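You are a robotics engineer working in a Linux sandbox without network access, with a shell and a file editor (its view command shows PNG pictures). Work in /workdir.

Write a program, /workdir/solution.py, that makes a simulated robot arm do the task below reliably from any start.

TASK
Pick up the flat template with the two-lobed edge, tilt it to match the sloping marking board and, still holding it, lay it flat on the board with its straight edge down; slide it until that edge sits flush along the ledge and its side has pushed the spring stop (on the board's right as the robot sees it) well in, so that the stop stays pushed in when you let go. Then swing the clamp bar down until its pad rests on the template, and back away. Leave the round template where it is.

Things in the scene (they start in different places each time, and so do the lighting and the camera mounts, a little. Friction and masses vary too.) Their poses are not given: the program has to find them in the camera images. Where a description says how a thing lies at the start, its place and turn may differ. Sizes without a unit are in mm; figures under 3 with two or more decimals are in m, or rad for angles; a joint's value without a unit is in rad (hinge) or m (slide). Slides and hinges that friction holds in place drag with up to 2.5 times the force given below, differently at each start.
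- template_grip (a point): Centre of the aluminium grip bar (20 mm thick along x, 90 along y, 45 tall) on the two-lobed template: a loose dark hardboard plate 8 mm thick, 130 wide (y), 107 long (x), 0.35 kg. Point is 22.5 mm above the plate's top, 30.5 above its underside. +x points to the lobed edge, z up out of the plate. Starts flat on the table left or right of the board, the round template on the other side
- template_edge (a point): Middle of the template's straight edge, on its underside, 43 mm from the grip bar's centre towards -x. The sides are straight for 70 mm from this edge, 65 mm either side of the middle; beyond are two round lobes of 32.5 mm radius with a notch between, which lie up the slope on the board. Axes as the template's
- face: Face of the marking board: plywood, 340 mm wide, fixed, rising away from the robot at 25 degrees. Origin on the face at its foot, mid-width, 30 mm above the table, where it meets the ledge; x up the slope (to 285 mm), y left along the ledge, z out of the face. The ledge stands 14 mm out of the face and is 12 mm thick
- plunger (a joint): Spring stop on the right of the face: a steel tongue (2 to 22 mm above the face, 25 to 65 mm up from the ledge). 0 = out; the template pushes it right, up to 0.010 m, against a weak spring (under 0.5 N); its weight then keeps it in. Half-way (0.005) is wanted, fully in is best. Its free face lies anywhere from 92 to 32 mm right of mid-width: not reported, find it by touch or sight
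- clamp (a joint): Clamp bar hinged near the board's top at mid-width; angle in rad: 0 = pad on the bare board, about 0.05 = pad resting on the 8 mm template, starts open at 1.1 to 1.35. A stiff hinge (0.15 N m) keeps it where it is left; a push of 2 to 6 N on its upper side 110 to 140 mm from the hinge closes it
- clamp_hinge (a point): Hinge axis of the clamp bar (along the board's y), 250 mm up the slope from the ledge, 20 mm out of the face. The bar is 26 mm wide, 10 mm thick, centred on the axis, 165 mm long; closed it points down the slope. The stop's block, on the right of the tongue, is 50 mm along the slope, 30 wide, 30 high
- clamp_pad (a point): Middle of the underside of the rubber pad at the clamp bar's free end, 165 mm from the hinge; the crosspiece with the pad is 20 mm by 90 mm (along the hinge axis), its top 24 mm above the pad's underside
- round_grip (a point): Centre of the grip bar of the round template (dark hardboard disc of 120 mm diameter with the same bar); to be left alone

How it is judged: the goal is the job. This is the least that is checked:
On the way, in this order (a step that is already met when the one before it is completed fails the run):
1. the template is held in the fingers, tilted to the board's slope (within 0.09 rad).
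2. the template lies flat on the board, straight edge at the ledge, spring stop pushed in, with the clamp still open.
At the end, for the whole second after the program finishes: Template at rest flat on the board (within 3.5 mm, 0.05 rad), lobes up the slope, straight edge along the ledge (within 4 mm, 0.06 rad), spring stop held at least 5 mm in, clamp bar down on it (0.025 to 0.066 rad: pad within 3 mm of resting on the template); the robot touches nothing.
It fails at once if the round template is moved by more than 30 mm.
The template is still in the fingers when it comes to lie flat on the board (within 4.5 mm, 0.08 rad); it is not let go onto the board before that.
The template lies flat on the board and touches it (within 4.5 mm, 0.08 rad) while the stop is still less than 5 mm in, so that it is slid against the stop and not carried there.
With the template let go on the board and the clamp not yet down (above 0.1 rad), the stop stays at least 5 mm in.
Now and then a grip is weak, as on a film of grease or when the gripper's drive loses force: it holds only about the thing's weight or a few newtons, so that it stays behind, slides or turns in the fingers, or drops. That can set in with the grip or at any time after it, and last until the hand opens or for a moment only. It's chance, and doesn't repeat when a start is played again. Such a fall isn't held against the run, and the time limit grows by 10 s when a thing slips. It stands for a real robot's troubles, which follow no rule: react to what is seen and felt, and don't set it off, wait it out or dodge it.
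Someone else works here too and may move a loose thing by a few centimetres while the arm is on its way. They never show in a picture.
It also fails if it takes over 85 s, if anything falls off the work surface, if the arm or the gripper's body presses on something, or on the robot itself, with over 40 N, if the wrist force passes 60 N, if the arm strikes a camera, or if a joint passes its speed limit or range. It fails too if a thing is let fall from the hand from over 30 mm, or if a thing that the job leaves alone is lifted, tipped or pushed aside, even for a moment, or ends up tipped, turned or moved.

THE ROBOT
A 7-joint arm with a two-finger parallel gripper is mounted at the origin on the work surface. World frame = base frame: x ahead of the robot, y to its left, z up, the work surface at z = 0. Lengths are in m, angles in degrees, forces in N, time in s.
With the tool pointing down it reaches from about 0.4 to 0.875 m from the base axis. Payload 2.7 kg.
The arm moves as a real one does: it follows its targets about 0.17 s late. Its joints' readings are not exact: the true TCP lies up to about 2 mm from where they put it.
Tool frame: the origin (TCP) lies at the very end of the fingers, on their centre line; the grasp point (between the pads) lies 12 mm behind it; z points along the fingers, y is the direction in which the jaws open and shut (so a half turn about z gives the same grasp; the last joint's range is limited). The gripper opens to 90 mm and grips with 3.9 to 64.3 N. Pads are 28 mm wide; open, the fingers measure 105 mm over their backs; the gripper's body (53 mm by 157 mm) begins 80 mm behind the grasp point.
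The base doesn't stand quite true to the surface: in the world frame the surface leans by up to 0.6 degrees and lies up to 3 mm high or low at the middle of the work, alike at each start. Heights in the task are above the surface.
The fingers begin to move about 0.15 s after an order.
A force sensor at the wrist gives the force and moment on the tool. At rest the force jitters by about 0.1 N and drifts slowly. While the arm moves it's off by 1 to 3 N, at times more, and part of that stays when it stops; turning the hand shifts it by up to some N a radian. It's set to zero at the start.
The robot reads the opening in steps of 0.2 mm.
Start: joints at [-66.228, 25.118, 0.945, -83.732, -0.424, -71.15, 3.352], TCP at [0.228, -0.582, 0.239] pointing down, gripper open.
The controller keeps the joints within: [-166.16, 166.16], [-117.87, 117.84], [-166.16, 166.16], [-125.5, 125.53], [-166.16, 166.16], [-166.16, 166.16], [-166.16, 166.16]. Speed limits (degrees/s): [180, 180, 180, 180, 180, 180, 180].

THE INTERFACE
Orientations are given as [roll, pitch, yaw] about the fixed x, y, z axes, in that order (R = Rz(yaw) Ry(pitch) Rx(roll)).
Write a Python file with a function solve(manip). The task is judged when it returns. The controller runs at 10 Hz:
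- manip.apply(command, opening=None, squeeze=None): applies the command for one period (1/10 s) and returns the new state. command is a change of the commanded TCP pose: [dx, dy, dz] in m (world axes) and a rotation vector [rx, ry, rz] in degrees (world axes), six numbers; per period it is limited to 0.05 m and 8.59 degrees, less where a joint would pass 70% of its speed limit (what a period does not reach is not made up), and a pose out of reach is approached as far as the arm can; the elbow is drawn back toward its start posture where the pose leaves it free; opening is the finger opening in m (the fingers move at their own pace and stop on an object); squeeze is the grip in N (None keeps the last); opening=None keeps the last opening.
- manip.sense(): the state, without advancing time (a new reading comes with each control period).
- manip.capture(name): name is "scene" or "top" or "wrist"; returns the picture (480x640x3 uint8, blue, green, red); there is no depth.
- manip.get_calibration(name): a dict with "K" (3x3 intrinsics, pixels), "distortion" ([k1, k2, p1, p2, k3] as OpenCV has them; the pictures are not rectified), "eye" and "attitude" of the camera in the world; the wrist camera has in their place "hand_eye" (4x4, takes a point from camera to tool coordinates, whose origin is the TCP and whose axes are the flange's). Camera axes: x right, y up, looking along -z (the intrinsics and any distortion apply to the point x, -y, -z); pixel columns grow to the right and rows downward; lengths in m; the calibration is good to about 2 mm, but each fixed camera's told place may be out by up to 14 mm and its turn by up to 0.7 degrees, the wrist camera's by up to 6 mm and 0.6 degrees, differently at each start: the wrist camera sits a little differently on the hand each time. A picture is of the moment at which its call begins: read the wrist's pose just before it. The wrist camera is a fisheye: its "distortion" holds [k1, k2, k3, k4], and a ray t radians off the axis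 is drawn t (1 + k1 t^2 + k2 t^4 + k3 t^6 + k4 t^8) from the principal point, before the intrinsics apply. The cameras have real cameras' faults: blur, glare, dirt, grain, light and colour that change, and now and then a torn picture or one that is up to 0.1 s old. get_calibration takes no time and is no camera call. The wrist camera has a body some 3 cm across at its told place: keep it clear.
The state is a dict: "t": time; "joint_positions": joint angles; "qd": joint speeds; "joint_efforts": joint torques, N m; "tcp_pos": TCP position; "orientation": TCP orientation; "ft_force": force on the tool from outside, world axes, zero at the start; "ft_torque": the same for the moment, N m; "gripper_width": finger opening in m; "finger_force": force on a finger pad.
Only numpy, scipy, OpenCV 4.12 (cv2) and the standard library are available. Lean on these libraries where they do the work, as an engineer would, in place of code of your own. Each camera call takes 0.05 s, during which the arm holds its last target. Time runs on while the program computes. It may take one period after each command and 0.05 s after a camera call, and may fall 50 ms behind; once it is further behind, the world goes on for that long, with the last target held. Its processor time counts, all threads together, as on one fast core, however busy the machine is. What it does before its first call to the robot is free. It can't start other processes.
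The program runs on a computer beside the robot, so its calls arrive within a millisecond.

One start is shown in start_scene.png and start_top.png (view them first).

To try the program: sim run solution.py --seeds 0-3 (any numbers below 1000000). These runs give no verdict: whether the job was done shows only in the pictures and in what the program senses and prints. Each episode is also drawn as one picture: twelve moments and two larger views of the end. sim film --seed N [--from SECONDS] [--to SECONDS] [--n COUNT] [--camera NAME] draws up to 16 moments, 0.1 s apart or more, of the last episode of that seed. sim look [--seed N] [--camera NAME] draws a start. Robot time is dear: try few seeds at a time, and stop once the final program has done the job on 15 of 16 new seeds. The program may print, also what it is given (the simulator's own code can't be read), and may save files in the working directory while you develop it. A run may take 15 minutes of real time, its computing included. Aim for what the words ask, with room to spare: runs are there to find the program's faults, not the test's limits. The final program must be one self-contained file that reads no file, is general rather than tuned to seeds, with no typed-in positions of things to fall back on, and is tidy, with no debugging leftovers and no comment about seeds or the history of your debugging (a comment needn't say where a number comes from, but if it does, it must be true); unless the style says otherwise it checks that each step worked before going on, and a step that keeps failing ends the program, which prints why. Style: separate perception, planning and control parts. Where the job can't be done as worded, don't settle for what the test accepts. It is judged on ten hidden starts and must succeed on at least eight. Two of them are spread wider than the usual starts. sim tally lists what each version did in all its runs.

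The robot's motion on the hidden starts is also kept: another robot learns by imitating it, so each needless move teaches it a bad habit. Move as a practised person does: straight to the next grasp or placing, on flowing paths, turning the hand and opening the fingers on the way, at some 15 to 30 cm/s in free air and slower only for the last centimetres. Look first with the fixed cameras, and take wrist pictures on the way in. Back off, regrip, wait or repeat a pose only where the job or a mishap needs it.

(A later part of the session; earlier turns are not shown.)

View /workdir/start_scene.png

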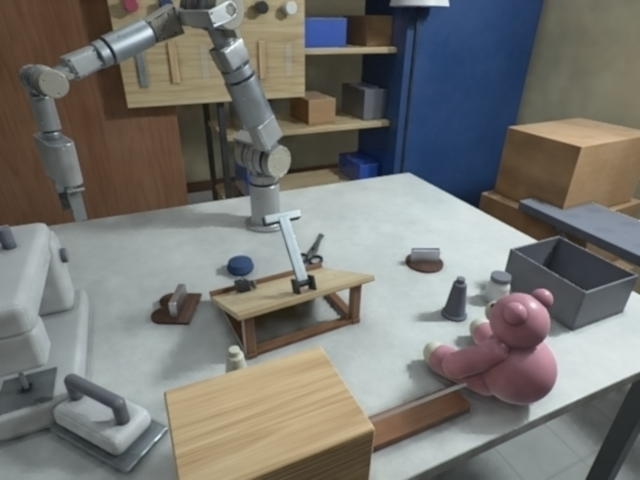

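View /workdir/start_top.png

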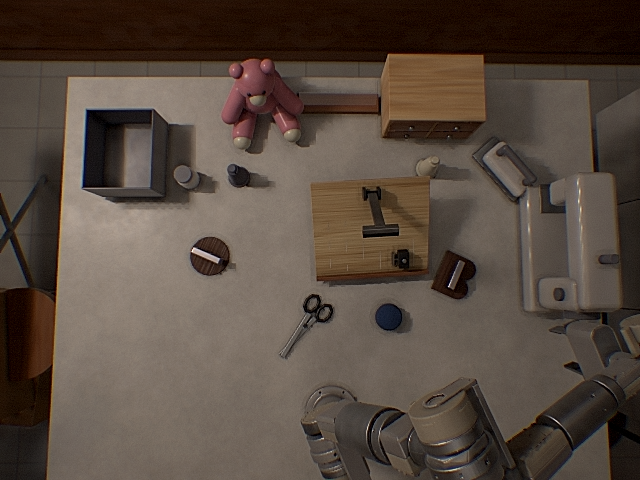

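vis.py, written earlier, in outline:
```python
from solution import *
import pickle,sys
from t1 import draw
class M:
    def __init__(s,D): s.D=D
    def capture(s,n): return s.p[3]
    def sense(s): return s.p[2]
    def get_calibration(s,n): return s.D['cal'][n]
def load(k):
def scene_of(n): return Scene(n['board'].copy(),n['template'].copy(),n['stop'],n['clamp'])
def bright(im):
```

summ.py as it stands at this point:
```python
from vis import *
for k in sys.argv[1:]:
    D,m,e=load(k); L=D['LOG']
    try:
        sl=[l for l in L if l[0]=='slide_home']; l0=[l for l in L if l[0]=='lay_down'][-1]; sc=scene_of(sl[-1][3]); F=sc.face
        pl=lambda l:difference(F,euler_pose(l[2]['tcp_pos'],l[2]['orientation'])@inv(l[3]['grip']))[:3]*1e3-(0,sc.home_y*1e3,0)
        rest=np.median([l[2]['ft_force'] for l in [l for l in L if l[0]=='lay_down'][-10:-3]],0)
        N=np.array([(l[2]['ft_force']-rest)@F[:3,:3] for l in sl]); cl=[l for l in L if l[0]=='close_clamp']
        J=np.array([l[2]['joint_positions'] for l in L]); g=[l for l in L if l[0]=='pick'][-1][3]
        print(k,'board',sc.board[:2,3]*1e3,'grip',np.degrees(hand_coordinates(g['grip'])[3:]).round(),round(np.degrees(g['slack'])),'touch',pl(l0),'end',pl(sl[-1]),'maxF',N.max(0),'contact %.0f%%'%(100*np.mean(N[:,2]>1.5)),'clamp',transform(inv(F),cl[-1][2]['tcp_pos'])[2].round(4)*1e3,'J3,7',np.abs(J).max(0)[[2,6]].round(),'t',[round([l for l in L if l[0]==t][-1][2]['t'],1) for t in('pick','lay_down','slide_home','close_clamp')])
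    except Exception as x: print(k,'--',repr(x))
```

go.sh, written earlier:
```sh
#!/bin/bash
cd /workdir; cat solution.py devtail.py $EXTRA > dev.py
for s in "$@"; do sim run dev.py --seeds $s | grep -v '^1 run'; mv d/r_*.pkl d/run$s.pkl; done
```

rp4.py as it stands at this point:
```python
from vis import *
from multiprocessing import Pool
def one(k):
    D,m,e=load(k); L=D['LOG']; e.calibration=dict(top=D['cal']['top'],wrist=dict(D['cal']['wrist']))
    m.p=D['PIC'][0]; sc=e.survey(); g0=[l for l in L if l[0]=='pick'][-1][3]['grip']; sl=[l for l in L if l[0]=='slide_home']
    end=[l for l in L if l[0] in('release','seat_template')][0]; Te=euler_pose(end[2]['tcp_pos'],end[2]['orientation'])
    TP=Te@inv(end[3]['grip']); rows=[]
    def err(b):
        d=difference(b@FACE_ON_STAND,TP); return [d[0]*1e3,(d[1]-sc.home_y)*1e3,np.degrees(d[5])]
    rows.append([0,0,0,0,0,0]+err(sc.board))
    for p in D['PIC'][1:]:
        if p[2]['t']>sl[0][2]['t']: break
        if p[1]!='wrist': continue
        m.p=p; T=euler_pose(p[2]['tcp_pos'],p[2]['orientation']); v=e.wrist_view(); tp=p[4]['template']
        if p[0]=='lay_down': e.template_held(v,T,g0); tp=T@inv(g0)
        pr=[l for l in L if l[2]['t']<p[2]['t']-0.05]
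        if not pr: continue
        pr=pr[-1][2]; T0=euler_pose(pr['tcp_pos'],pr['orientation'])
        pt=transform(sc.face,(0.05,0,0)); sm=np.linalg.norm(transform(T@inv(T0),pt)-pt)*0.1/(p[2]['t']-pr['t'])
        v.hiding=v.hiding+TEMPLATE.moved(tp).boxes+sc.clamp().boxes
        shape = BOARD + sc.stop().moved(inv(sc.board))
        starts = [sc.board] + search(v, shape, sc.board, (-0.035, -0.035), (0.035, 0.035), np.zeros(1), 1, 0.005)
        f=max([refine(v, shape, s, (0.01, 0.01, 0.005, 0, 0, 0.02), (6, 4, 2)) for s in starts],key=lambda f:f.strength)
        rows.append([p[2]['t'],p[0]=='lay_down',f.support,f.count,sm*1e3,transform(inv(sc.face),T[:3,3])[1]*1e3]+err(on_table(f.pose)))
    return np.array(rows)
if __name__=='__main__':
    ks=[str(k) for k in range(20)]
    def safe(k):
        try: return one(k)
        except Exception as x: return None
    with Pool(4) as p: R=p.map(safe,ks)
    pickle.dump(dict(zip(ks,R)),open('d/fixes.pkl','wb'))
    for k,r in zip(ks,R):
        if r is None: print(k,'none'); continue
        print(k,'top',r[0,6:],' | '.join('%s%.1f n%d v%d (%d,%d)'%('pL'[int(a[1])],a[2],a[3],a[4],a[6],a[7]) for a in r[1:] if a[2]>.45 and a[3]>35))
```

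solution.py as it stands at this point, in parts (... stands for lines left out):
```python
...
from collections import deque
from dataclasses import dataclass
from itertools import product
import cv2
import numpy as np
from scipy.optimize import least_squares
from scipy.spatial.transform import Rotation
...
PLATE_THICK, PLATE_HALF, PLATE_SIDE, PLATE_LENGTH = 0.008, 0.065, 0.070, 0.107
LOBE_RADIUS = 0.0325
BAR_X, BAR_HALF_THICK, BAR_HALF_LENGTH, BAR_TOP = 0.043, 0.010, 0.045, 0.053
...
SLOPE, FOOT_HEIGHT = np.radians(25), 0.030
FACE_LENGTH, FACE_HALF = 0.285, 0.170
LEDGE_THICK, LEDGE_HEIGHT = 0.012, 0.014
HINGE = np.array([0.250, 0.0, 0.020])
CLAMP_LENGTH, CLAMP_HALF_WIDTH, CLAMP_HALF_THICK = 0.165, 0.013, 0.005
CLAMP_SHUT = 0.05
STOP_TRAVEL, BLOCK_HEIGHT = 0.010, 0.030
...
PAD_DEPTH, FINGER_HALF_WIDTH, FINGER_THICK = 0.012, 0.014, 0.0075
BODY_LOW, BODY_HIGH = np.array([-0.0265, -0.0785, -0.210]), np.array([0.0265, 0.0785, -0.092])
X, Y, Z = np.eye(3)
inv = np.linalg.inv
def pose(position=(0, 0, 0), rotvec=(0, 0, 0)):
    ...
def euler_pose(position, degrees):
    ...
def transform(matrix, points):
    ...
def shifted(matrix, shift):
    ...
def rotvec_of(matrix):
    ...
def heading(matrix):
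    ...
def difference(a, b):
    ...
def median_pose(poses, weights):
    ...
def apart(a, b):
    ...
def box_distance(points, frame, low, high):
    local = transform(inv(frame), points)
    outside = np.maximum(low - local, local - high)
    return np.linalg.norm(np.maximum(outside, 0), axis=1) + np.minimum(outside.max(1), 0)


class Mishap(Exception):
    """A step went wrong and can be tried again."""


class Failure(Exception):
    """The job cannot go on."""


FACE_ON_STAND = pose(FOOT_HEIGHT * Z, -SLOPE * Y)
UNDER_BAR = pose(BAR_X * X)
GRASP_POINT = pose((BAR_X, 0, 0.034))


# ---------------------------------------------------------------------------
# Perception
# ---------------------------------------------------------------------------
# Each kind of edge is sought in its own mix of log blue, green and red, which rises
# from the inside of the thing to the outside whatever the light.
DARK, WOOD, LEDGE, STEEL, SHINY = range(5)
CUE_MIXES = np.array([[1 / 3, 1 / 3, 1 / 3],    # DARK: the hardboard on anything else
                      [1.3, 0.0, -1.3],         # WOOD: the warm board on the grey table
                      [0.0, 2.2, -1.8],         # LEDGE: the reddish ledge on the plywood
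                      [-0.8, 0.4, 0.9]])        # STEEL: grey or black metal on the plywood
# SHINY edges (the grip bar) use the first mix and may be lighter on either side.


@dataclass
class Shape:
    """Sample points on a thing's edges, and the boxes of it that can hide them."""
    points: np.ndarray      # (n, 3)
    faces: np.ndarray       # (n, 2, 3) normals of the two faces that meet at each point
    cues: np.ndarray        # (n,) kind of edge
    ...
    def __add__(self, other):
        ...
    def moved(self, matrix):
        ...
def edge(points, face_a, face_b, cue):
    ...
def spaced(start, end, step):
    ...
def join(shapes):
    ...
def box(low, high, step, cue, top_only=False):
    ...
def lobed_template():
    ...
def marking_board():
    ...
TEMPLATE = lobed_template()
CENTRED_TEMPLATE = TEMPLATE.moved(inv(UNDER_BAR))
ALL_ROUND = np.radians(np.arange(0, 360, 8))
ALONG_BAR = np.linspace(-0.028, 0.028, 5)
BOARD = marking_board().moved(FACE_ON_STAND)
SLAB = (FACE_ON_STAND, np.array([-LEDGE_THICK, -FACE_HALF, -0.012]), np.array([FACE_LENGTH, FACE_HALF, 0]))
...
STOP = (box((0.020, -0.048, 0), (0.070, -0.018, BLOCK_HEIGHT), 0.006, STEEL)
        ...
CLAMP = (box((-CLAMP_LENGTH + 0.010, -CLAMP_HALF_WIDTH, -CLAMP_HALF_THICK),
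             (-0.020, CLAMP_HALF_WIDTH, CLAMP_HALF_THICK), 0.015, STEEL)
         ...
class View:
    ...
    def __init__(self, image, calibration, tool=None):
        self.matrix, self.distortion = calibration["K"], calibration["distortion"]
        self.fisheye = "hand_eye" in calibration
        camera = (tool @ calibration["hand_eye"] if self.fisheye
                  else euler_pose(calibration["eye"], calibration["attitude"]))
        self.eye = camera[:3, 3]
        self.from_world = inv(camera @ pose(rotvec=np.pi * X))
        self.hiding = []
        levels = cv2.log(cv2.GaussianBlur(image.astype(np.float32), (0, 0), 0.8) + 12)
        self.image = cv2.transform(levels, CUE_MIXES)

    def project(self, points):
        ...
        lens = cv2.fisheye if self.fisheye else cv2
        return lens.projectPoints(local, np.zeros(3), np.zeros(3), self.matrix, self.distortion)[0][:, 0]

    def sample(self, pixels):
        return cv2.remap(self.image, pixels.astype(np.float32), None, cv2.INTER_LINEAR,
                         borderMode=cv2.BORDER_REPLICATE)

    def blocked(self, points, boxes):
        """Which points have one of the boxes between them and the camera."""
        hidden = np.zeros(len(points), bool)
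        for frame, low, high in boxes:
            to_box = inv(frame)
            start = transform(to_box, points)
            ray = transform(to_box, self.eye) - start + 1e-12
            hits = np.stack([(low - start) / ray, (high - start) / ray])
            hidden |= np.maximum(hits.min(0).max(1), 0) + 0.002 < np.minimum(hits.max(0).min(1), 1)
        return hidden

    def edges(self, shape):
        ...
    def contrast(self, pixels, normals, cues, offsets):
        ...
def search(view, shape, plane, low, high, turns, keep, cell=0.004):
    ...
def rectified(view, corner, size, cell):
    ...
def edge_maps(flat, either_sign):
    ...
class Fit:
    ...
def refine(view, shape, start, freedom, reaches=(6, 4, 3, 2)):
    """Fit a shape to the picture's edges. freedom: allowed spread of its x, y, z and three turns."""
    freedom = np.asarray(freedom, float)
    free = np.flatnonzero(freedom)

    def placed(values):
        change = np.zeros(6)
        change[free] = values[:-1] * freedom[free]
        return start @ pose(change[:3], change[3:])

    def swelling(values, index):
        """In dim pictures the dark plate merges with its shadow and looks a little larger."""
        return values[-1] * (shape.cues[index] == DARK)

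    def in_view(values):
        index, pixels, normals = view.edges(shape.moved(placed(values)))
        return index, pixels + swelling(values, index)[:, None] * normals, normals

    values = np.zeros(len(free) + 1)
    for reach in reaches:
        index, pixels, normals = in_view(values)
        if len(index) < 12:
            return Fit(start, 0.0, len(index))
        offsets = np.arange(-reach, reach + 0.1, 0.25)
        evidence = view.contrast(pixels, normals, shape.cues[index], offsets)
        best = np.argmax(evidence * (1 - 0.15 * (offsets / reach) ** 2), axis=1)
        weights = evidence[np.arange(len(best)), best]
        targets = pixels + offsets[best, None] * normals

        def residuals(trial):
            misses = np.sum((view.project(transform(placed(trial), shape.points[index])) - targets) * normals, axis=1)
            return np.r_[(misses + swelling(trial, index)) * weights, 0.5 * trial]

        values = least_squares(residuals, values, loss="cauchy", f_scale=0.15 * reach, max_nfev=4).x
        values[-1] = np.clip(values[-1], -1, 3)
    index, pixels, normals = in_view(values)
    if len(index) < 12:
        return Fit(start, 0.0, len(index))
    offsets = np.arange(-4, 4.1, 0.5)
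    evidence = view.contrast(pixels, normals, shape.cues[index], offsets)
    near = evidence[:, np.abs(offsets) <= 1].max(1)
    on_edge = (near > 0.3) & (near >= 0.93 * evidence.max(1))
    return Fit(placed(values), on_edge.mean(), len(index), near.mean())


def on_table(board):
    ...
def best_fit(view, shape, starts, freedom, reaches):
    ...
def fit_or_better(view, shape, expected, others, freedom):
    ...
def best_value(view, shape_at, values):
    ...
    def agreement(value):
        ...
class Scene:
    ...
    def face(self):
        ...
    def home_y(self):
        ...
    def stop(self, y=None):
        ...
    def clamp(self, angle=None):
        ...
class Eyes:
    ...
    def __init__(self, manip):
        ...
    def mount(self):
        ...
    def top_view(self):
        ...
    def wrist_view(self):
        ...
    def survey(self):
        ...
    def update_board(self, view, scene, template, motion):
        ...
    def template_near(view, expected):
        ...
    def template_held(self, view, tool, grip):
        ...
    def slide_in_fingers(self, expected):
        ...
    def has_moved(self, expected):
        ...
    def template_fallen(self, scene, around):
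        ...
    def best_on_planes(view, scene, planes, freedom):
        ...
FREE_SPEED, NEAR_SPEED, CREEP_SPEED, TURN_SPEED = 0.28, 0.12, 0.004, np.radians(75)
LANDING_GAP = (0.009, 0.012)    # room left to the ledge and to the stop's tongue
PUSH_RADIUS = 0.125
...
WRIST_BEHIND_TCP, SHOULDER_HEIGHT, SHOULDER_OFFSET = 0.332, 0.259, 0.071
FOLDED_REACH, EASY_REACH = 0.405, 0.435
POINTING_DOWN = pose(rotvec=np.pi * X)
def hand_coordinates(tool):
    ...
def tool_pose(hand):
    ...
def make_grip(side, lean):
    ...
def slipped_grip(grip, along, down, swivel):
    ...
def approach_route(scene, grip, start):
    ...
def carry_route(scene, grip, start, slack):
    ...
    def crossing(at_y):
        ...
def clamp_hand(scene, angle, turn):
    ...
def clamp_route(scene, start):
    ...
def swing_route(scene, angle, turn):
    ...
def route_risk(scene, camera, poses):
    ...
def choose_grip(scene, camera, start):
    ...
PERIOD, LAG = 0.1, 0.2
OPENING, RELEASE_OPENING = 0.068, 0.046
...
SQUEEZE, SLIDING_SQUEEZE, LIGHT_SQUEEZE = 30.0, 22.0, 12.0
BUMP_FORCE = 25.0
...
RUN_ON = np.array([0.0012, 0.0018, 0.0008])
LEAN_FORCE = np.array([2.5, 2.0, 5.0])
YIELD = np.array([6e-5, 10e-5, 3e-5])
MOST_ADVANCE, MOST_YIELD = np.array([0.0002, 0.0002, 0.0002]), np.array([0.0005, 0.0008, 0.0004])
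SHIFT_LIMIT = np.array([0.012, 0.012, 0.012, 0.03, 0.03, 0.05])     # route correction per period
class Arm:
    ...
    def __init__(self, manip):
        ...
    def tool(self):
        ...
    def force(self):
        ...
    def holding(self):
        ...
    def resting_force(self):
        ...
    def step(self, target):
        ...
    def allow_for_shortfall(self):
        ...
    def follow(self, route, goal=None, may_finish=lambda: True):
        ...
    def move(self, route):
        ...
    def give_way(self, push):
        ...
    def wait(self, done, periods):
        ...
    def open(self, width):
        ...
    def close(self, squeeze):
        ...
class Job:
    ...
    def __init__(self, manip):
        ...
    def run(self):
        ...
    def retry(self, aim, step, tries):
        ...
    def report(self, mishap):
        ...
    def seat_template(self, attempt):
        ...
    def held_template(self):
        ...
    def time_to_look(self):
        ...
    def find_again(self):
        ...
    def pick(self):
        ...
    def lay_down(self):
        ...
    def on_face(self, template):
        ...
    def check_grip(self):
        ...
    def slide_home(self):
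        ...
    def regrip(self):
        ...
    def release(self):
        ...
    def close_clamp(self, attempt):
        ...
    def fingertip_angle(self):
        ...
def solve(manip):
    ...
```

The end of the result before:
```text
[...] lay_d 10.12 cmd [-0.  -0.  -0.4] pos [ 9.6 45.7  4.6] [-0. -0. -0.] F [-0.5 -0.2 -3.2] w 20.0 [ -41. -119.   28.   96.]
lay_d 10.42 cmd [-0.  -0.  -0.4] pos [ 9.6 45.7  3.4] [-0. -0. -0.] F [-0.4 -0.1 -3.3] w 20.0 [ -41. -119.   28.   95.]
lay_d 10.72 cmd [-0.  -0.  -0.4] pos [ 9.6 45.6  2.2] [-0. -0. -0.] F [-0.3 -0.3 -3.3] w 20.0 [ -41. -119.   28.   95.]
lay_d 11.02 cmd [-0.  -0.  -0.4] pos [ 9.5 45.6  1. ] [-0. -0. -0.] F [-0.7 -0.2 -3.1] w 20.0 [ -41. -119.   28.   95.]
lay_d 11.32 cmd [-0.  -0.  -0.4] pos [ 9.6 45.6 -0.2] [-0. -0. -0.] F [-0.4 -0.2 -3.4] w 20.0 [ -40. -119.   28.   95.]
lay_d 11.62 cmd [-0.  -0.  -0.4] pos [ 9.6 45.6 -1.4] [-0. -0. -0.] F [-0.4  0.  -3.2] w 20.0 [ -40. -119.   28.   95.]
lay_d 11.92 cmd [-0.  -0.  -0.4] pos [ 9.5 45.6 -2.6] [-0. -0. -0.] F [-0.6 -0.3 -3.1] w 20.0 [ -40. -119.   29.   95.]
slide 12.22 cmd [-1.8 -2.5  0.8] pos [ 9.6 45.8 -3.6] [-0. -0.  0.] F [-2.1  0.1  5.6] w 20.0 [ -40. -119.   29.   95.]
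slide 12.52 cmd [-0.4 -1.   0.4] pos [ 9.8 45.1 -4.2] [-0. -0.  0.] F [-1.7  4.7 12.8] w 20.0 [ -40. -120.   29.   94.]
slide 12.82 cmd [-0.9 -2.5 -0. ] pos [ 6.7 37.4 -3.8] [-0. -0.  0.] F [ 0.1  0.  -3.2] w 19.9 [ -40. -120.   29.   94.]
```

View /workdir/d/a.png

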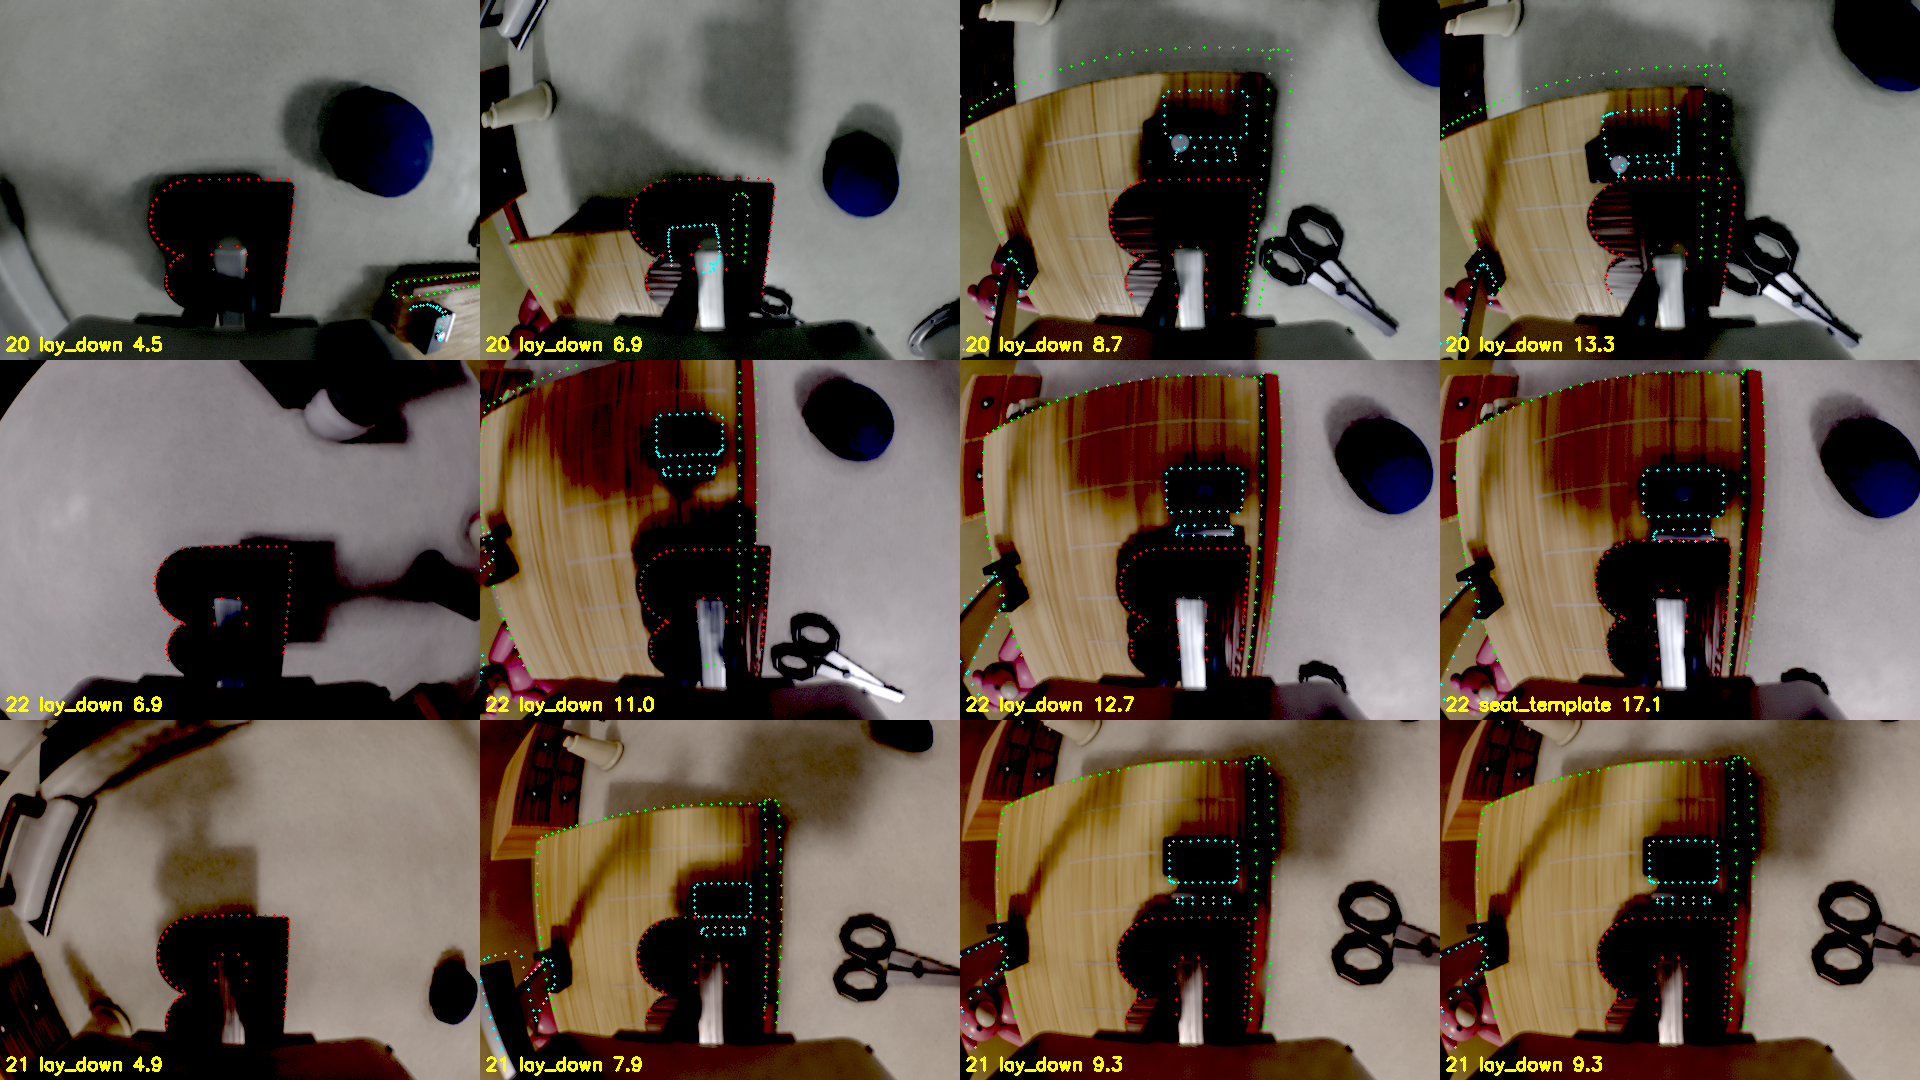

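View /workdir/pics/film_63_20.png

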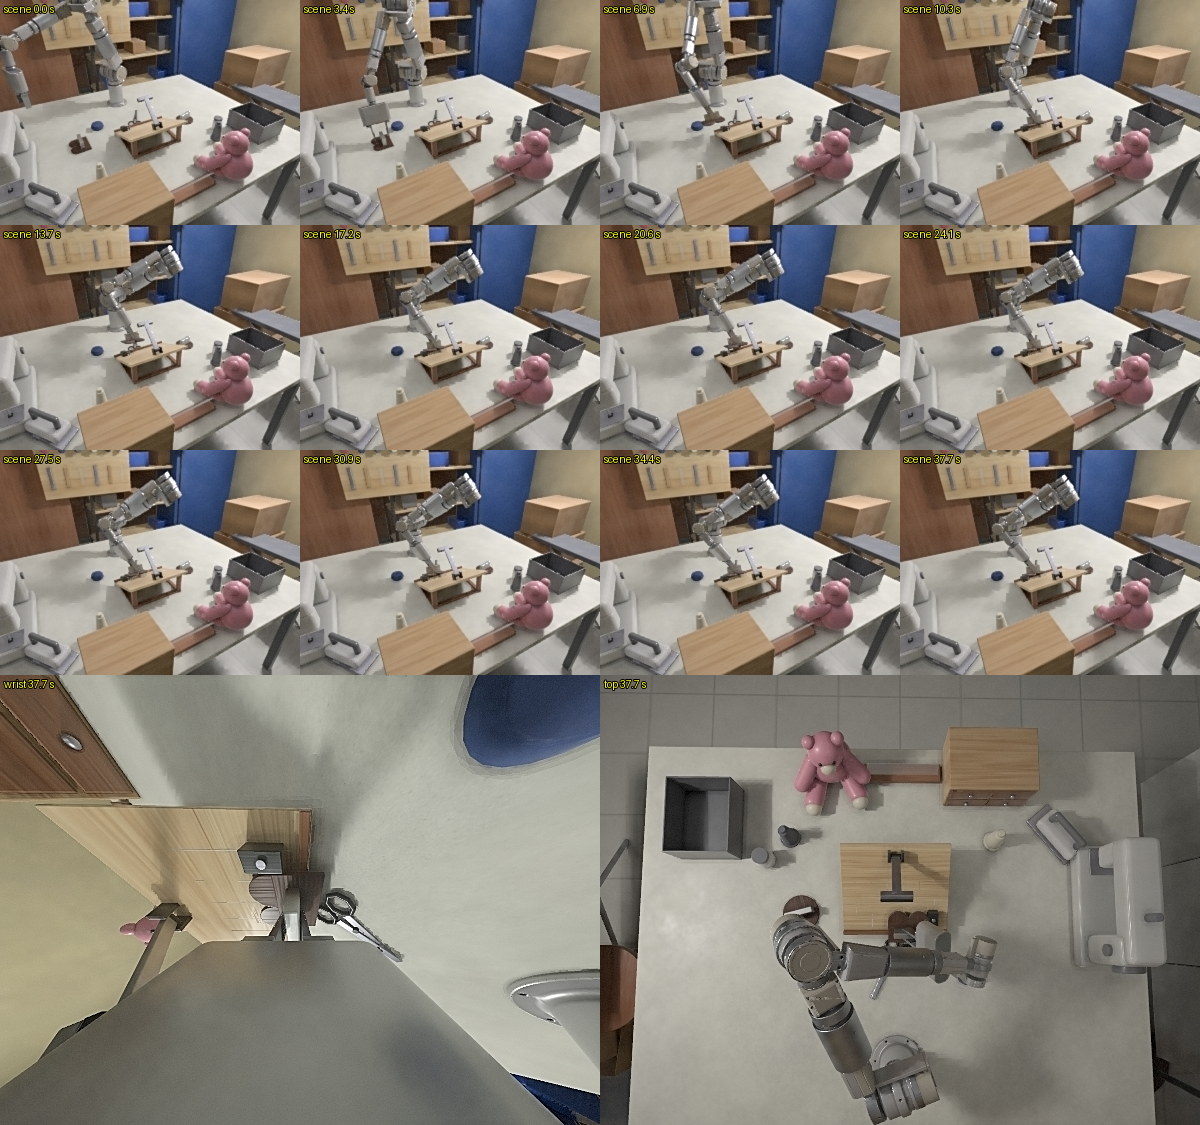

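```bash
cd /workdir && cat > dk.py <<'E'
from vis import *
out=[]
for k,t in (('20',8.2),('20',8.7),('21',9.3),('22',12.7),('18',11),('5',8.7)):
    D,m,e=load(k); p=min([p for p in D['PIC'] if p[1]=='wrist'],key=lambda p:abs(p[2]['t']-t)); im=p[3]
    print(k,np.percentile(im[:320,70:550].max(2),[5,10,20,30,50,90]))
    g=cv2.GaussianBlur(im.astype(np.float32),(0,0),.8); out.append(np.clip(np.log(g+1.5)-.4,0,5)[:360,70:550]*51)
tile([o.astype(np.uint8) for o in out],3)
E
python3 dk.py
```

View /workdir/d/a.png

```text
20 [ 0.  0.  0. 16. 53. 90.]
20 [ 0.  0.  0. 16. 55. 94.]
21 [  0.   0.   1.  18.  52. 104.]
22 [ 0.  0.  6. 16. 43. 94.]
18 [  0.   0.   0.  15.  43. 104.]
5 [  0.   0.   1.  18.  52. 119.]
```

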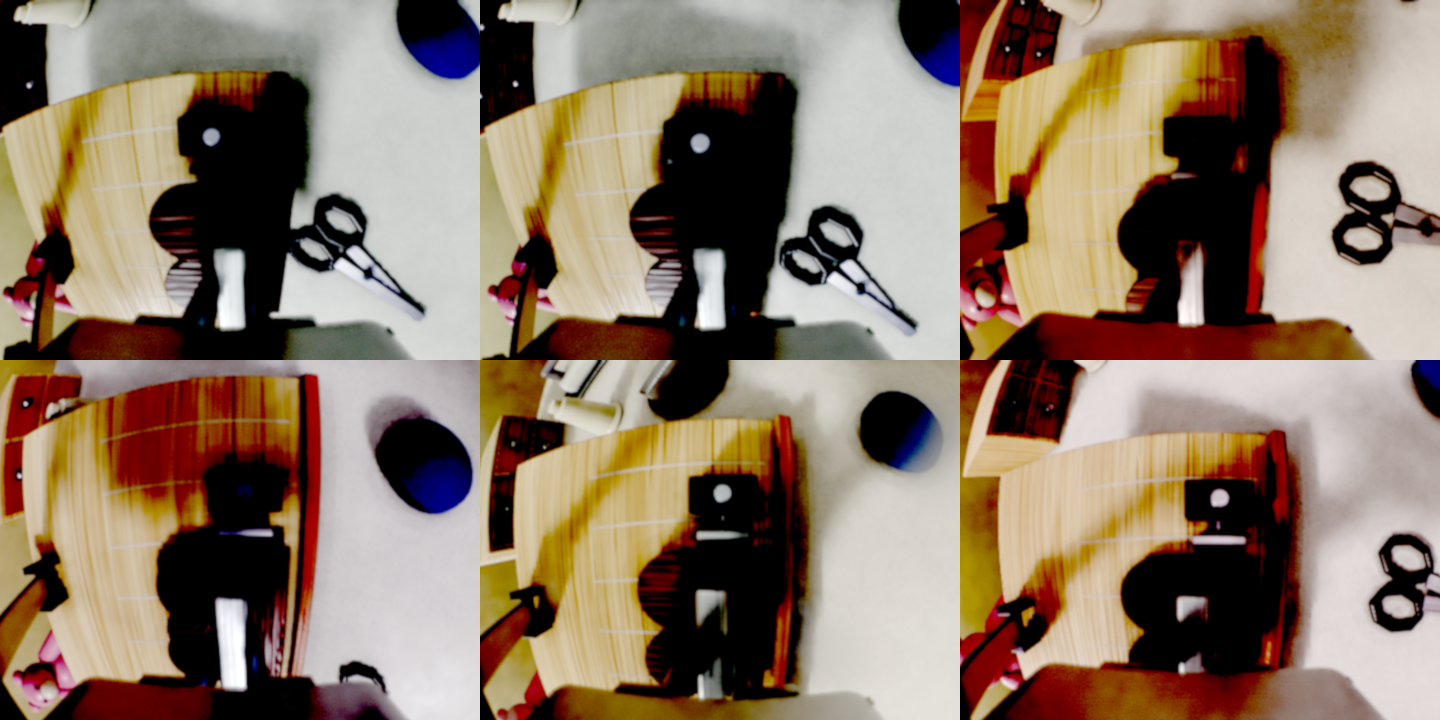

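```bash
cd /workdir && python3 - <<'E'
s=open('solution.py').read()
def rep(a,b):
    global s
    assert s.count(a)==1,(s.count(a),a)
    s=s.replace(a,b)
rep('''    on_edge = (near > 0.3) & (near >= 0.93 * evidence.max(1))
    return Fit(placed(values), on_edge.mean(), len(index), near.mean())
''','''    on_edge = (near > 0.3) & (near >= 0.93 * evidence.max(1))
    count = np.sum(on_edge | view.lit(pixels))
    return Fit(placed(values), on_edge.sum() / max(count, 1), count, near.mean())
''')
rep('''    def blocked(self''','''    def lit(self, pixels):
        """Deep shadow comes out plain black, and says nothing for or against an edge."""
        return self.sample(pixels[:, None])[:, 0, DARK] > np.log(BLACK_LEVEL + 3)

    def blocked(self''')
rep("(0, 0), 0.8) + 12)","(0, 0), 0.8) + BLACK_LEVEL)")
rep("and may be lighter on either side.\n","and may be lighter on either side.\nBLACK_LEVEL = 12\n")
open('solution.py','w').write(s)
s=open('rp4.py').read()
s=s.replace("end=[l for l in L if l[0] in('release','seat_template')][0];","end=([l for l in L if l[0] in('release','seat_template')]+[sl[0]])[0];").replace("range(20)","[0,1,2,4,5,6,7,9,11,16,17,18,19,20,21,22,23,24,25]").replace("a[2]>.45 and a[3]>35","a[2]>.3 and a[3]>30")
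open('rp4.py','w').write(s)
E
OMP_NUM_THREADS=1 python3 rp4.py
```

```text
0 top [-7.8 -9.5  1.4] p0.7 n34 v30 (12,-4) | p0.4 n55 v25 (11,21) | p0.7 n60 v20 (11,-7) | p0.4 n58 v11 (7,-5) | L0.3 n61 v19 (9,-10) | L0.5 n154 v34 (29,-20) | L0.6 n153 v32 (29,-29) | L0.6 n129 v30 (8,-17) | L0.6 n121 v28 (4,-7) | L0.7 n111 v21 (10,-17) | L0.8 n142 v16 (1,-8) | L0.7 n155 v19 (1,-11) | L0.8 n93 v18 (0,-6) | L0.8 n81 v18 (-1,-18) | L0.7 n58 v10 (-14,-5) | L0.8 n66 v7 (-2,-5) | L0.7 n74 v3 (0,-4)
1 top [ 10.6 -17.1   0.3] p0.9 n109 v27 (-1,-5) | p0.9 n61 v26 (-10,-4) | p0.7 n40 v14 (-23,-8) | p0.8 n38 v10 (-10,-1) | L1.0 n37 v17 (-9,2) | L0.9 n48 v15 (-6,0) | L0.8 n69 v18 (-1,-1) | L0.7 n98 v17 (3,0) | L0.7 n127 v16 (0,8) | L0.8 n120 v14 (5,-1) | L0.8 n106 v5 (1,-2)
2 top [-10.1   3.6   0.4] L0.9 n51 v15 (0,-13) | L0.8 n85 v16 (1,-10) | L0.7 n124 v7 (-2,-2) | L0.7 n137 v7 (-1,3) | L0.8 n142 v5 (0,1) | L0.8 n139 v3 (0,1)
4 top [8.4 0.1 1.2] p0.8 n157 v29 (0,-3) | p0.9 n134 v27 (-6,-7) | p0.8 n136 v17 (-6,-5) | p0.9 n131 v10 (-2,25) | p0.9 n132 v3 (-2,5) | L0.8 n130 v18 (-9,0) | L0.5 n143 v37 (-2,2) | L0.6 n121 v41 (1,2) | L0.8 n70 v16 (-4,12) | L0.8 n78 v4 (-4,4) | L0.7 n78 v2 (-2,1)
5 top [-2.3 -2.5  1. ] L0.7 n62 v15 (-16,0) | L0.8 n65 v11 (-1,-1) | L0.8 n77 v8 (3,-2) | L0.7 n77 v5 (1,-3) | L0.7 n100 v1 (-2,0)
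6 top [2.5 3.3 0.6] p0.9 n32 v16 (7,-3) | p0.9 n31 v11 (7,1) | L0.8 n31 v17 (11,2) | L0.8 n32 v17 (7,2) | L0.9 n39 v26 (11,-6) | L0.6 n129 v34 (16,-2) | L0.6 n153 v38 (4,-4) | L0.6 n131 v36 (7,-5) | L0.7 n121 v30 (14,-16) | L0.8 n136 v20 (1,-1) | L0.7 n140 v17 (2,-5) | L0.7 n141 v19 (0,0) | L0.6 n100 v17 (0,-17) | L0.9 n64 v16 (0,0) | L0.8 n59 v8 (-1,-1) | L0.8 n66 v8 (0,-2) | L0.8 n73 v3 (-2,-1) | L0.8 n73 v2 (0,-2)
7 top [-0.1  1.6  1.5] p0.9 n116 v29 (-3,-8) | p1.0 n63 v26 (-4,-5) | p1.0 n50 v16 (-5,-6) | p1.0 n41 v11 (-5,-5) | L1.0 n34 v12 (0,4) | L0.5 n65 v28 (-6,0) | L0.6 n108 v40 (-5,1) | L0.6 n130 v39 (1,4) | L0.6 n114 v37 (0,-13) | L0.8 n42 v36 (-10,-5) | L0.9 n63 v12 (-3,0) | L0.8 n71 v8 (-1,0) | L0.8 n70 v2 (0,-2)
9 top [-14.9  -6.2   0.5] p0.8 n44 v50 (-16,-12) | p0.8 n129 v28 (-9,-19) | p0.8 n135 v11 (0,-10) | p0.8 n133 v6 (0,-11) | L0.8 n131 v19 (-1,-13) | L0.8 n127 v15 (-1,-12) | L0.7 n90 v30 (21,4) | L0.6 n36 v18 (-1,-8) | L0.8 n77 v18 (-1,-4) | L0.8 n107 v16 (-2,-5) | L0.7 n145 v6 (-4,-2) | L0.6 n146 v4 (-3,0) | L0.6 n146 v1 (-3,-2)
11 top [14.1 -3.8  1.1] p0.8 n188 v24 (2,-14) | p0.8 n184 v25 (2,-14) | p0.8 n147 v15 (3,-15) | p0.9 n106 v11 (2,-13) | L0.9 n83 v16 (1,-13) | L0.8 n94 v25 (1,-13) | L0.8 n112 v34 (0,-12) | L0.7 n142 v33 (1,-10) | L0.7 n136 v32 (2,11) | L0.6 n150 v31 (-8,-8) | L0.7 n40 v30 (3,-10) | L0.8 n58 v10 (0,0) | L0.7 n66 v4 (-1,1)
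16 top [ 6.6 16.7  0.6] p0.8 n139 v32 (-1,-2) | p0.7 n86 v36 (4,5) | p0.9 n49 v22 (3,-11) | p0.9 n42 v11 (-1,19) | L0.7 n42 v16 (-5,3) | L0.7 n119 v42 (17,11) | L0.7 n134 v47 (5,7) | L0.8 n117 v46 (23,14) | L0.7 n103 v45 (6,26) | L1.0 n43 v37 (3,0) | L0.8 n76 v21 (0,0) | L0.7 n75 v15 (-1,-4) | L0.6 n84 v14 (0,8) | L0.6 n104 v14 (0,11) | L0.7 n123 v16 (0,15) | L0.7 n117 v10 (-4,8) | L0.7 n116 v7 (0,0) | L0.7 n118 v2 (0,0)
17 top [13.2 -6.6  0.2] p0.7 n108 v28 (3,-4) | p0.6 n78 v24 (11,3) | p0.6 n99 v13 (-20,-2) | L0.5 n101 v17 (-17,7) | L0.8 n80 v31 (-14,7) | L0.7 n104 v40 (13,4) | L0.8 n42 v40 (10,-20) | L0.9 n52 v15 (1,12) | L0.8 n58 v13 (0,12) | L0.8 n67 v3 (1,0) | L0.6 n78 v2 (6,0)
18 top [-3.9  0.   0.3] p0.9 n110 v30 (0,3) | p0.8 n116 v29 (0,5) | p0.8 n120 v20 (0,7) | p0.9 n107 v13 (1,7) | L0.4 n94 v12 (-8,-3) | L0.9 n126 v31 (3,0) | L0.9 n107 v47 (7,4) | L0.7 n101 v42 (4,3) | L1.0 n48 v37 (2,0) | L0.9 n67 v25 (1,2) | L0.9 n77 v17 (0,2) | L0.9 n92 v14 (0,6) | L0.9 n97 v15 (2,0) | L0.9 n85 v12 (3,0) | L0.8 n82 v6 (-2,2) | L0.7 n89 v4 (0,1) | L0.8 n92 v2 (0,2)
19 top [ -9.  -16.2   0.6] p0.9 n138 v27 (0,-8) | p0.9 n121 v26 (4,-19) | p1.0 n35 v16 (-11,-6) | L1.0 n36 v24 (-21,0) | L0.9 n112 v47 (0,-10) | L0.9 n129 v46 (2,-16) | L0.9 n147 v43 (5,-19) | L0.9 n43 v41 (-2,-13) | L0.8 n53 v7 (0,-2) | L0.9 n56 v5 (-1,-2)
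20 top [-1.1 20.1  0.9] p0.7 n60 v63 (-17,-71) | p0.7 n96 v28 (-10,0) | p0.8 n103 v11 (1,4) | L0.7 n111 v11 (10,20) | L0.8 n99 v15 (11,27) | L0.8 n54 v40 (29,7) | L0.9 n58 v7 (-2,1) | L0.5 n74 v8 (-18,4) | L0.6 n79 v5 (-30,5) | p0.6 n79 v3 (-31,6)
21 top [-10.6 -12.2   1.2] L1.0 n50 v9 (-17,-9) | L0.8 n61 v8 (4,-2) | L0.8 n71 v7 (-13,-2) | L0.7 n83 v2 (-17,2) | L0.6 n89 v4 (-19,5) | L0.7 n79 v3 (9,-3) | L0.8 n91 v3 (3,0)
22 top [4.9 3.8 1.3] p1.0 n33 v35 (-1,2) | L1.0 n66 v35 (-1,1) | L0.9 n120 v33 (-2,7) | L0.9 n132 v30 (-1,5) | L1.0 n120 v29 (-1,-2) | L0.9 n112 v27 (-1,-3) | L0.9 n84 v40 (19,0) | L0.8 n68 v33 (13,2) | L0.7 n57 v16 (5,7) | L0.9 n63 v16 (-1,-4) | L0.8 n69 v10 (1,6) | L0.6 n73 v9 (2,-9) | L0.8 n89 v4 (0,-4) | L0.8 n86 v4 (0,-4) | L0.7 n104 v4 (0,-4) | L0.8 n93 v2 (0,-4) | L0.8 n89 v2 (-1,-5) | p0.7 n92 v0 (-1,-3)
23 top [ 0.3 13.1  1.2] p0.8 n140 v29 (2,7) | p0.8 n146 v33 (-4,-13) | p0.7 n161 v32 (2,20) | p0.8 n152 v11 (3,36) | L0.6 n130 v12 (4,22) | L0.7 n154 v33 (21,69) | L0.6 n128 v45 (2,62) | L0.6 n88 v39 (0,17) | L0.5 n52 v32 (0,5) | L0.4 n101 v17 (0,-2) | L0.5 n124 v18 (0,12) | L0.5 n148 v15 (0,13) | L0.6 n139 v12 (0,0) | L0.6 n141 v2 (0,2) | L0.6 n145 v2 (0,3)
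24 top [ 9.2 -8.1  0.1] p0.5 n44 v19 (-4,-7) | p0.3 n39 v16 (15,-6) | p0.3 n40 v10 (11,-6) | L0.3 n39 v18 (-23,26) | L0.5 n146 v36 (18,1) | L0.6 n159 v35 (1,-5) | L0.7 n142 v33 (10,-7) | L0.7 n131 v31 (0,-16) | L0.8 n129 v13 (6,-15) | L0.7 n155 v18 (1,-10) | L0.7 n90 v16 (1,-1) | L0.8 n78 v15 (0,-8) | L0.9 n72 v14 (0,1) | L0.9 n65 v6 (-2,1) | L0.9 n64 v8 (-5,5) | L0.9 n73 v3 (-1,3)
25 top [ 9.1  8.4 -0.5] p0.8 n69 v61 (0,8) | p0.7 n131 v35 (-9,-2) | p0.9 n127 v13 (0,4) | L0.8 n135 v12 (0,6) | L0.8 n129 v26 (0,3) | L0.6 n85 v38 (0,5) | L0.9 n65 v16 (0,0) | L0.9 n89 v13 (0,0) | L0.8 n124 v6 (-1,0) | L0.8 n122 v5 (-2,1) | L0.7 n122 v2 (0,1)
```

```bash
cd /workdir && cat > toplog.py <<'E'

_ub=Eyes.update_board
def ub(self,view,scene,template,motion):
    _ub(self,view,scene,template,motion)
    if self.manip.job.arm.holding: self.manip.capture('top')
Eyes.update_board=ub
Job.retry_=Job.retry
Job.retry=lambda s,a,f,n:s.retry_(a,f,1)
Job.close_clamp=lambda s,a:(_ for _ in ()).throw(Failure('dev end'))
E
sed -i 's/PIC\[:55\]/PIC[:60]/' devtail.py; cp d/run20.pkl d/run120.pkl;  cp d/run21.pkl d/run121.pkl; cp d/run22.pkl d/run122.pkl; EXTRA=toplog.py ./go.sh 20 21 26 27
cat > tv.py <<'E'
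from vis import *
out=[]
for k in sys.argv[1:]:
    D,m,e=load(k); P=[p for p in D['PIC'] if p[1]=='top'][1:]
    for p in [P[int(i)] for i in np.linspace(1,len(P)-1,8)]:
        m.p=p; v=e.top_view(); T=euler_pose(p[2]['tcp_pos'],p[2]['orientation']); tp=T@inv(p[4]['grip'])
        c=v.project(tp[None,:3,3])[0].astype(int); im=cv2.copyMakeBorder(p[3],60,60,60,60,0)[c[1]:c[1]+120,c[0]:c[0]+120]
        im=cv2.resize(bright(im),None,fx=2,fy=2,interpolation=cv2.INTER_CUBIC); cv2.putText(im,'%s %.1f'%(k,p[2]['t']),(5,15),0,.5,(0,255,255)); out.append(im)
tile(out,8)
E
python3 tv.py 20 21 26 27
```

View /workdir/d/a.png

```text
seed 20: ran (16.53 s, 0.33 s of it while the program computed)
  peaks (forces smoothed over 0.04 s; joint_speed as a share of its limit): {'wrist_N': 12.78, 'joint_speed': 0.41}; upsets: ['template was moved 26 mm at 1.2 s']
  printed:
    Stopped: dev end
seed 20 drawn, picture: /workdir/pics/film_69_20.png
seed 21: ran (13.87 s, 0.27 s of it while the program computed)
  peaks (forces smoothed over 0.04 s; joint_speed as a share of its limit): {'wrist_N': 24.81, 'joint_speed': 0.54}
  printed:
    Stopped: dev end
seed 21 drawn, picture: /workdir/pics/film_70_21.png
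seed 26: ran (18.22 s, 0.42 s of it while the program computed)
  peaks (forces smoothed over 0.04 s; joint_speed as a share of its limit): {'wrist_N': 13.38, 'joint_speed': 0.27}
  printed:
    Stopped: dev end
seed 26 drawn, picture: /workdir/pics/film_71_26.png
seed 27: ran (16.76 s, 0.26 s of it while the program computed)
  peaks (forces smoothed over 0.04 s; joint_speed as a share of its limit): {'wrist_N': 21.0, 'joint_speed': 0.34}; upsets: ['template was moved 32 mm at 3.3 s']
  printed:
    Stopped: dev end
seed 27 drawn, picture: /workdir/pics/film_72_27.png
```

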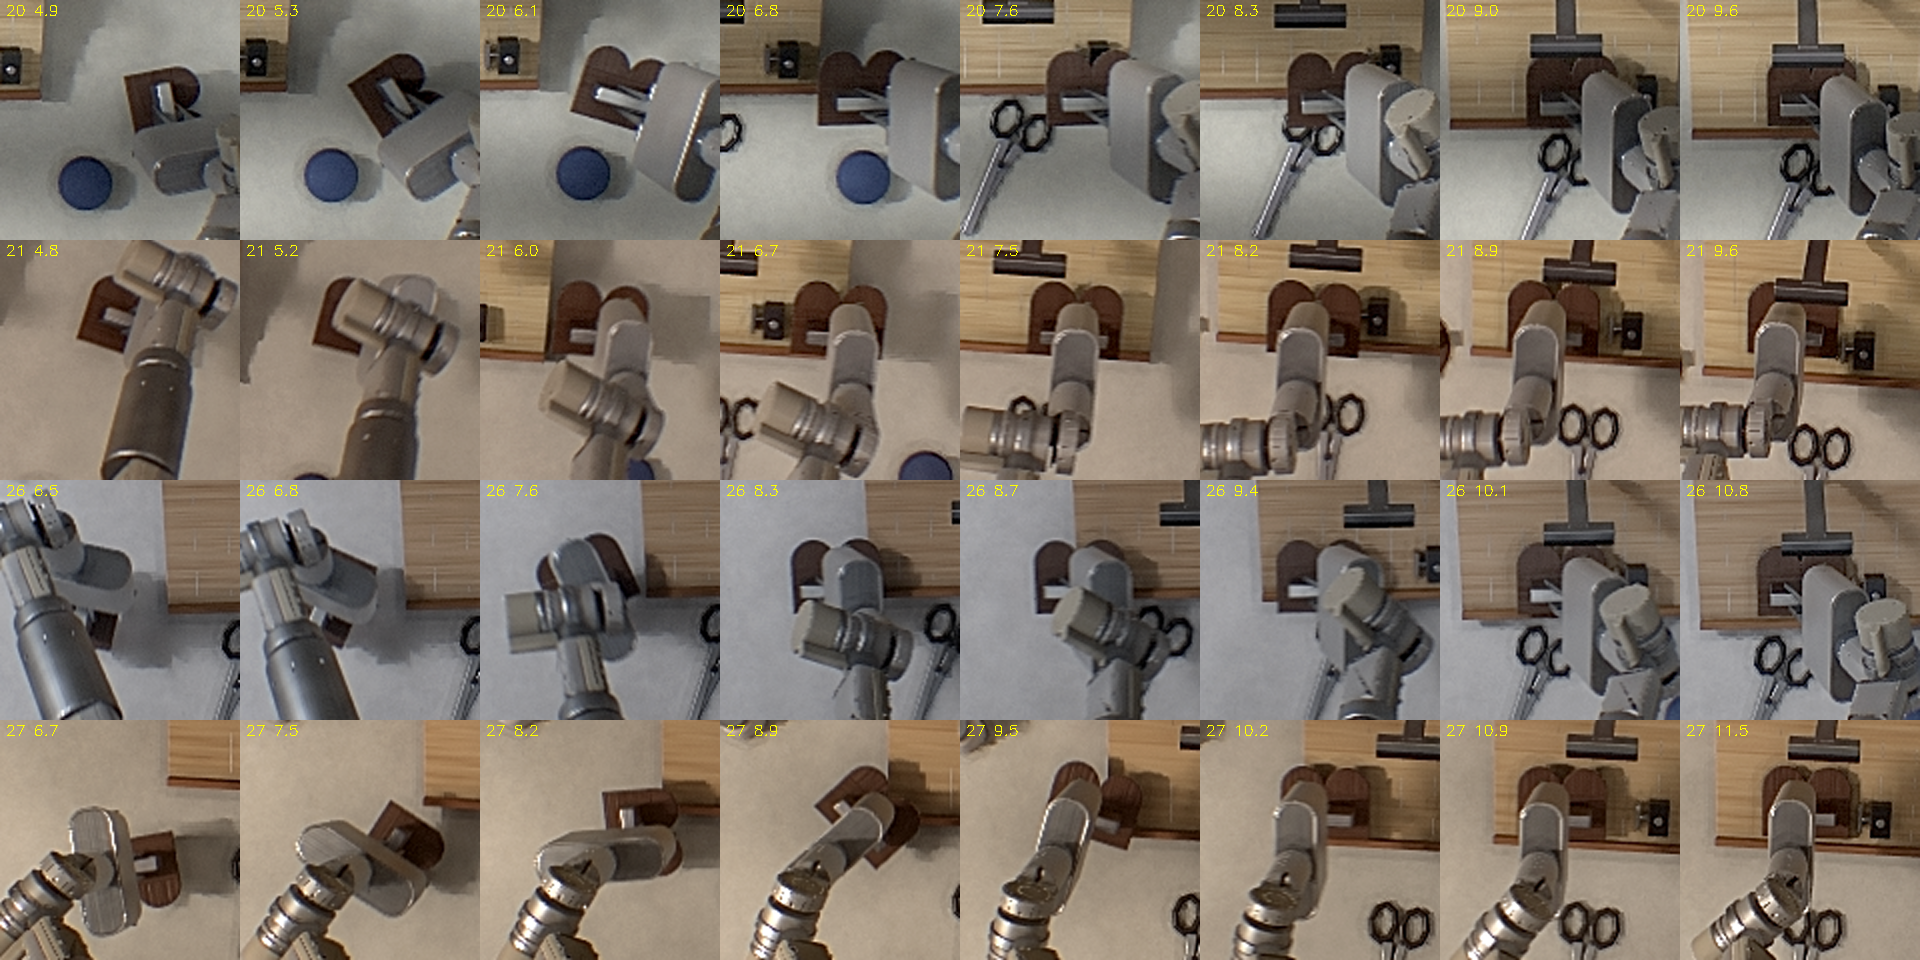

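```bash
cd /workdir && cat > rp9.py <<'E'
from vis import *
import time
WR=(np.array([-.05,-.05,-.40]),np.array([.05,.05,-.21]))
for k in sys.argv[1:]:
    D,m,e=load(k); L=D['LOG']; m.p=D['PIC'][0]; sc=e.survey(); top=sc.board
    end=[l for l in L if l[0]=='release'][0]; g0=[l for l in L if l[0]=='pick'][-1][3]['grip']; TP=euler_pose(end[2]['tcp_pos'],end[2]['orientation'])@inv(g0)
    def err(b):
        d=difference(b@FACE_ON_STAND,TP); return '(%d,%d)'%(d[0]*1e3,(d[1]-sc.home_y)*1e3)
    o=[]
    for p in [p for p in D['PIC'] if p[1]=='top'][1:]:
        m.p=p; t0=time.process_time(); v=e.top_view(); T=euler_pose(p[2]['tcp_pos'],p[2]['orientation']); held=T@inv(g0)
        pr=[l for l in L if l[2]['t']<p[2]['t']+0.001][-2:]; T0,T1=[euler_pose(l[2]['tcp_pos'],l[2]['orientation']) for l in pr]
        v.hiding=[(T,BODY_LOW,BODY_HIGH),(T,*WR)]+sc.clamp().boxes
        here=pose(transform(held,BAR_X*X)); shape=TEMPLATE.moved(inv(here)@held)
        st=search(v,shape,here,(-.035,-.035),(.035,.035),np.zeros(1),1)
        f=best_fit(v,shape,st,(.01,.01,0,0,0,.02),(3,2,2)); 
        o.append('%.2f n%d v%d y%d %s'%(f.support,f.count,1e3*np.linalg.norm((T1-T0)[:3,3])*.1/(pr[1][2]['t']-pr[0][2]['t']),1e3*difference(sc.face,held)[1],err(shifted(top,here[:3,3]-f.pose[:3,3]))))
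    print(k,'top',err(top),'%.3f'%(time.process_time()-t0),' | '.join(o))
E
OMP_NUM_THREADS=1 python3 rp9.py 20 21 26 27; python3 summ.py 20 21 26 27
```

```text
20 top (2,11) 0.017 1.00 n45 v11 y-286 (0,-6) | 1.00 n47 v8 y-285 (0,-6) | 1.00 n49 v6 y-273 (0,-4) | 1.00 n50 v7 y-263 (0,-6) | 1.00 n51 v8 y-253 (0,-6) | 1.00 n56 v5 y-243 (0,-3) | 1.00 n52 v16 y-197 (0,-14) | 0.84 n56 v16 y-144 (0,-2) | 0.61 n70 v16 y-93 (1,39) | 0.85 n53 v11 y-56 (0,0) | 0.92 n50 v9 y-18 (-1,-3) | 0.98 n56 v6 y-9 (0,0) | 0.89 n47 v10 y3 (-1,-1) | 0.97 n39 v4 y6 (0,-1) | 0.97 n39 v2 y5 (0,-1)
21 top (-10,-15) 0.015 0.92 n50 v18 y-431 (0,-3) | 0.90 n50 v10 y-411 (1,-5) | 0.68 n50 v17 y-362 (0,-2) | 0.73 n56 v17 y-312 (0,-1) | 0.76 n58 v21 y-253 (-1,0) | 0.95 n61 v12 y-219 (-1,-1) | 0.98 n61 v15 y-169 (-1,-1) | 0.94 n67 v14 y-120 (0,0) | 0.96 n67 v14 y-69 (0,0) | 0.94 n66 v9 y-36 (0,0) | 0.89 n66 v14 y8 (0,0) | 0.88 n66 v4 y28 (0,1) | 0.89 n61 v10 y32 (0,0) | 0.91 n47 v7 y26 (1,1) | 0.93 n46 v1 y25 (1,0)
26 top (14,4) 0.016 0.44 n36 v17 y231 (33,9) | 0.51 n37 v10 y231 (25,8) | 0.61 n41 v1 y229 (8,7) | 0.68 n28 v2 y229 (11,0) | 0.57 n28 v2 y234 (6,0) | 0.77 n35 v4 y234 (4,0) | 0.82 n40 v8 y211 (2,4) | 0.89 n38 v13 y167 (2,-1) | 0.91 n44 v14 y118 (2,6) | 0.98 n43 v9 y83 (1,0) | 0.91 n43 v8 y52 (0,0) | 0.95 n41 v10 y25 (-1,-3) | 0.93 n41 v3 y22 (1,0) | 0.95 n41 v2 y22 (1,0)
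27 top (-8,10) 0.016 1.00 n42 v15 y213 (0,6) | 1.00 n43 v7 y222 (-3,6) | 0.98 n42 v8 y238 (-9,5) | 0.95 n44 v6 y247 (-3,5) | 0.98 n42 v4 y250 (-6,4) | 0.92 n49 v6 y248 (-4,2) | 0.85 n52 v4 y243 (-3,1) | 0.81 n59 v5 y235 (-3,0) | 0.90 n62 v5 y224 (-6,0) | 0.85 n60 v5 y210 (-1,-1) | 0.88 n59 v8 y179 (-1,-1) | 0.80 n59 v8 y146 (0,-2) | 0.82 n55 v8 y112 (0,-1) | 0.76 n63 v10 y71 (0,5) | 0.89 n62 v6 y54 (0,4) | 0.81 n62 v2 y45 (0,-1)
20 -- IndexError('list index out of range')
21 -- IndexError('list index out of range')
26 -- IndexError('list index out of range')
27 -- IndexError('list index out of range')
```

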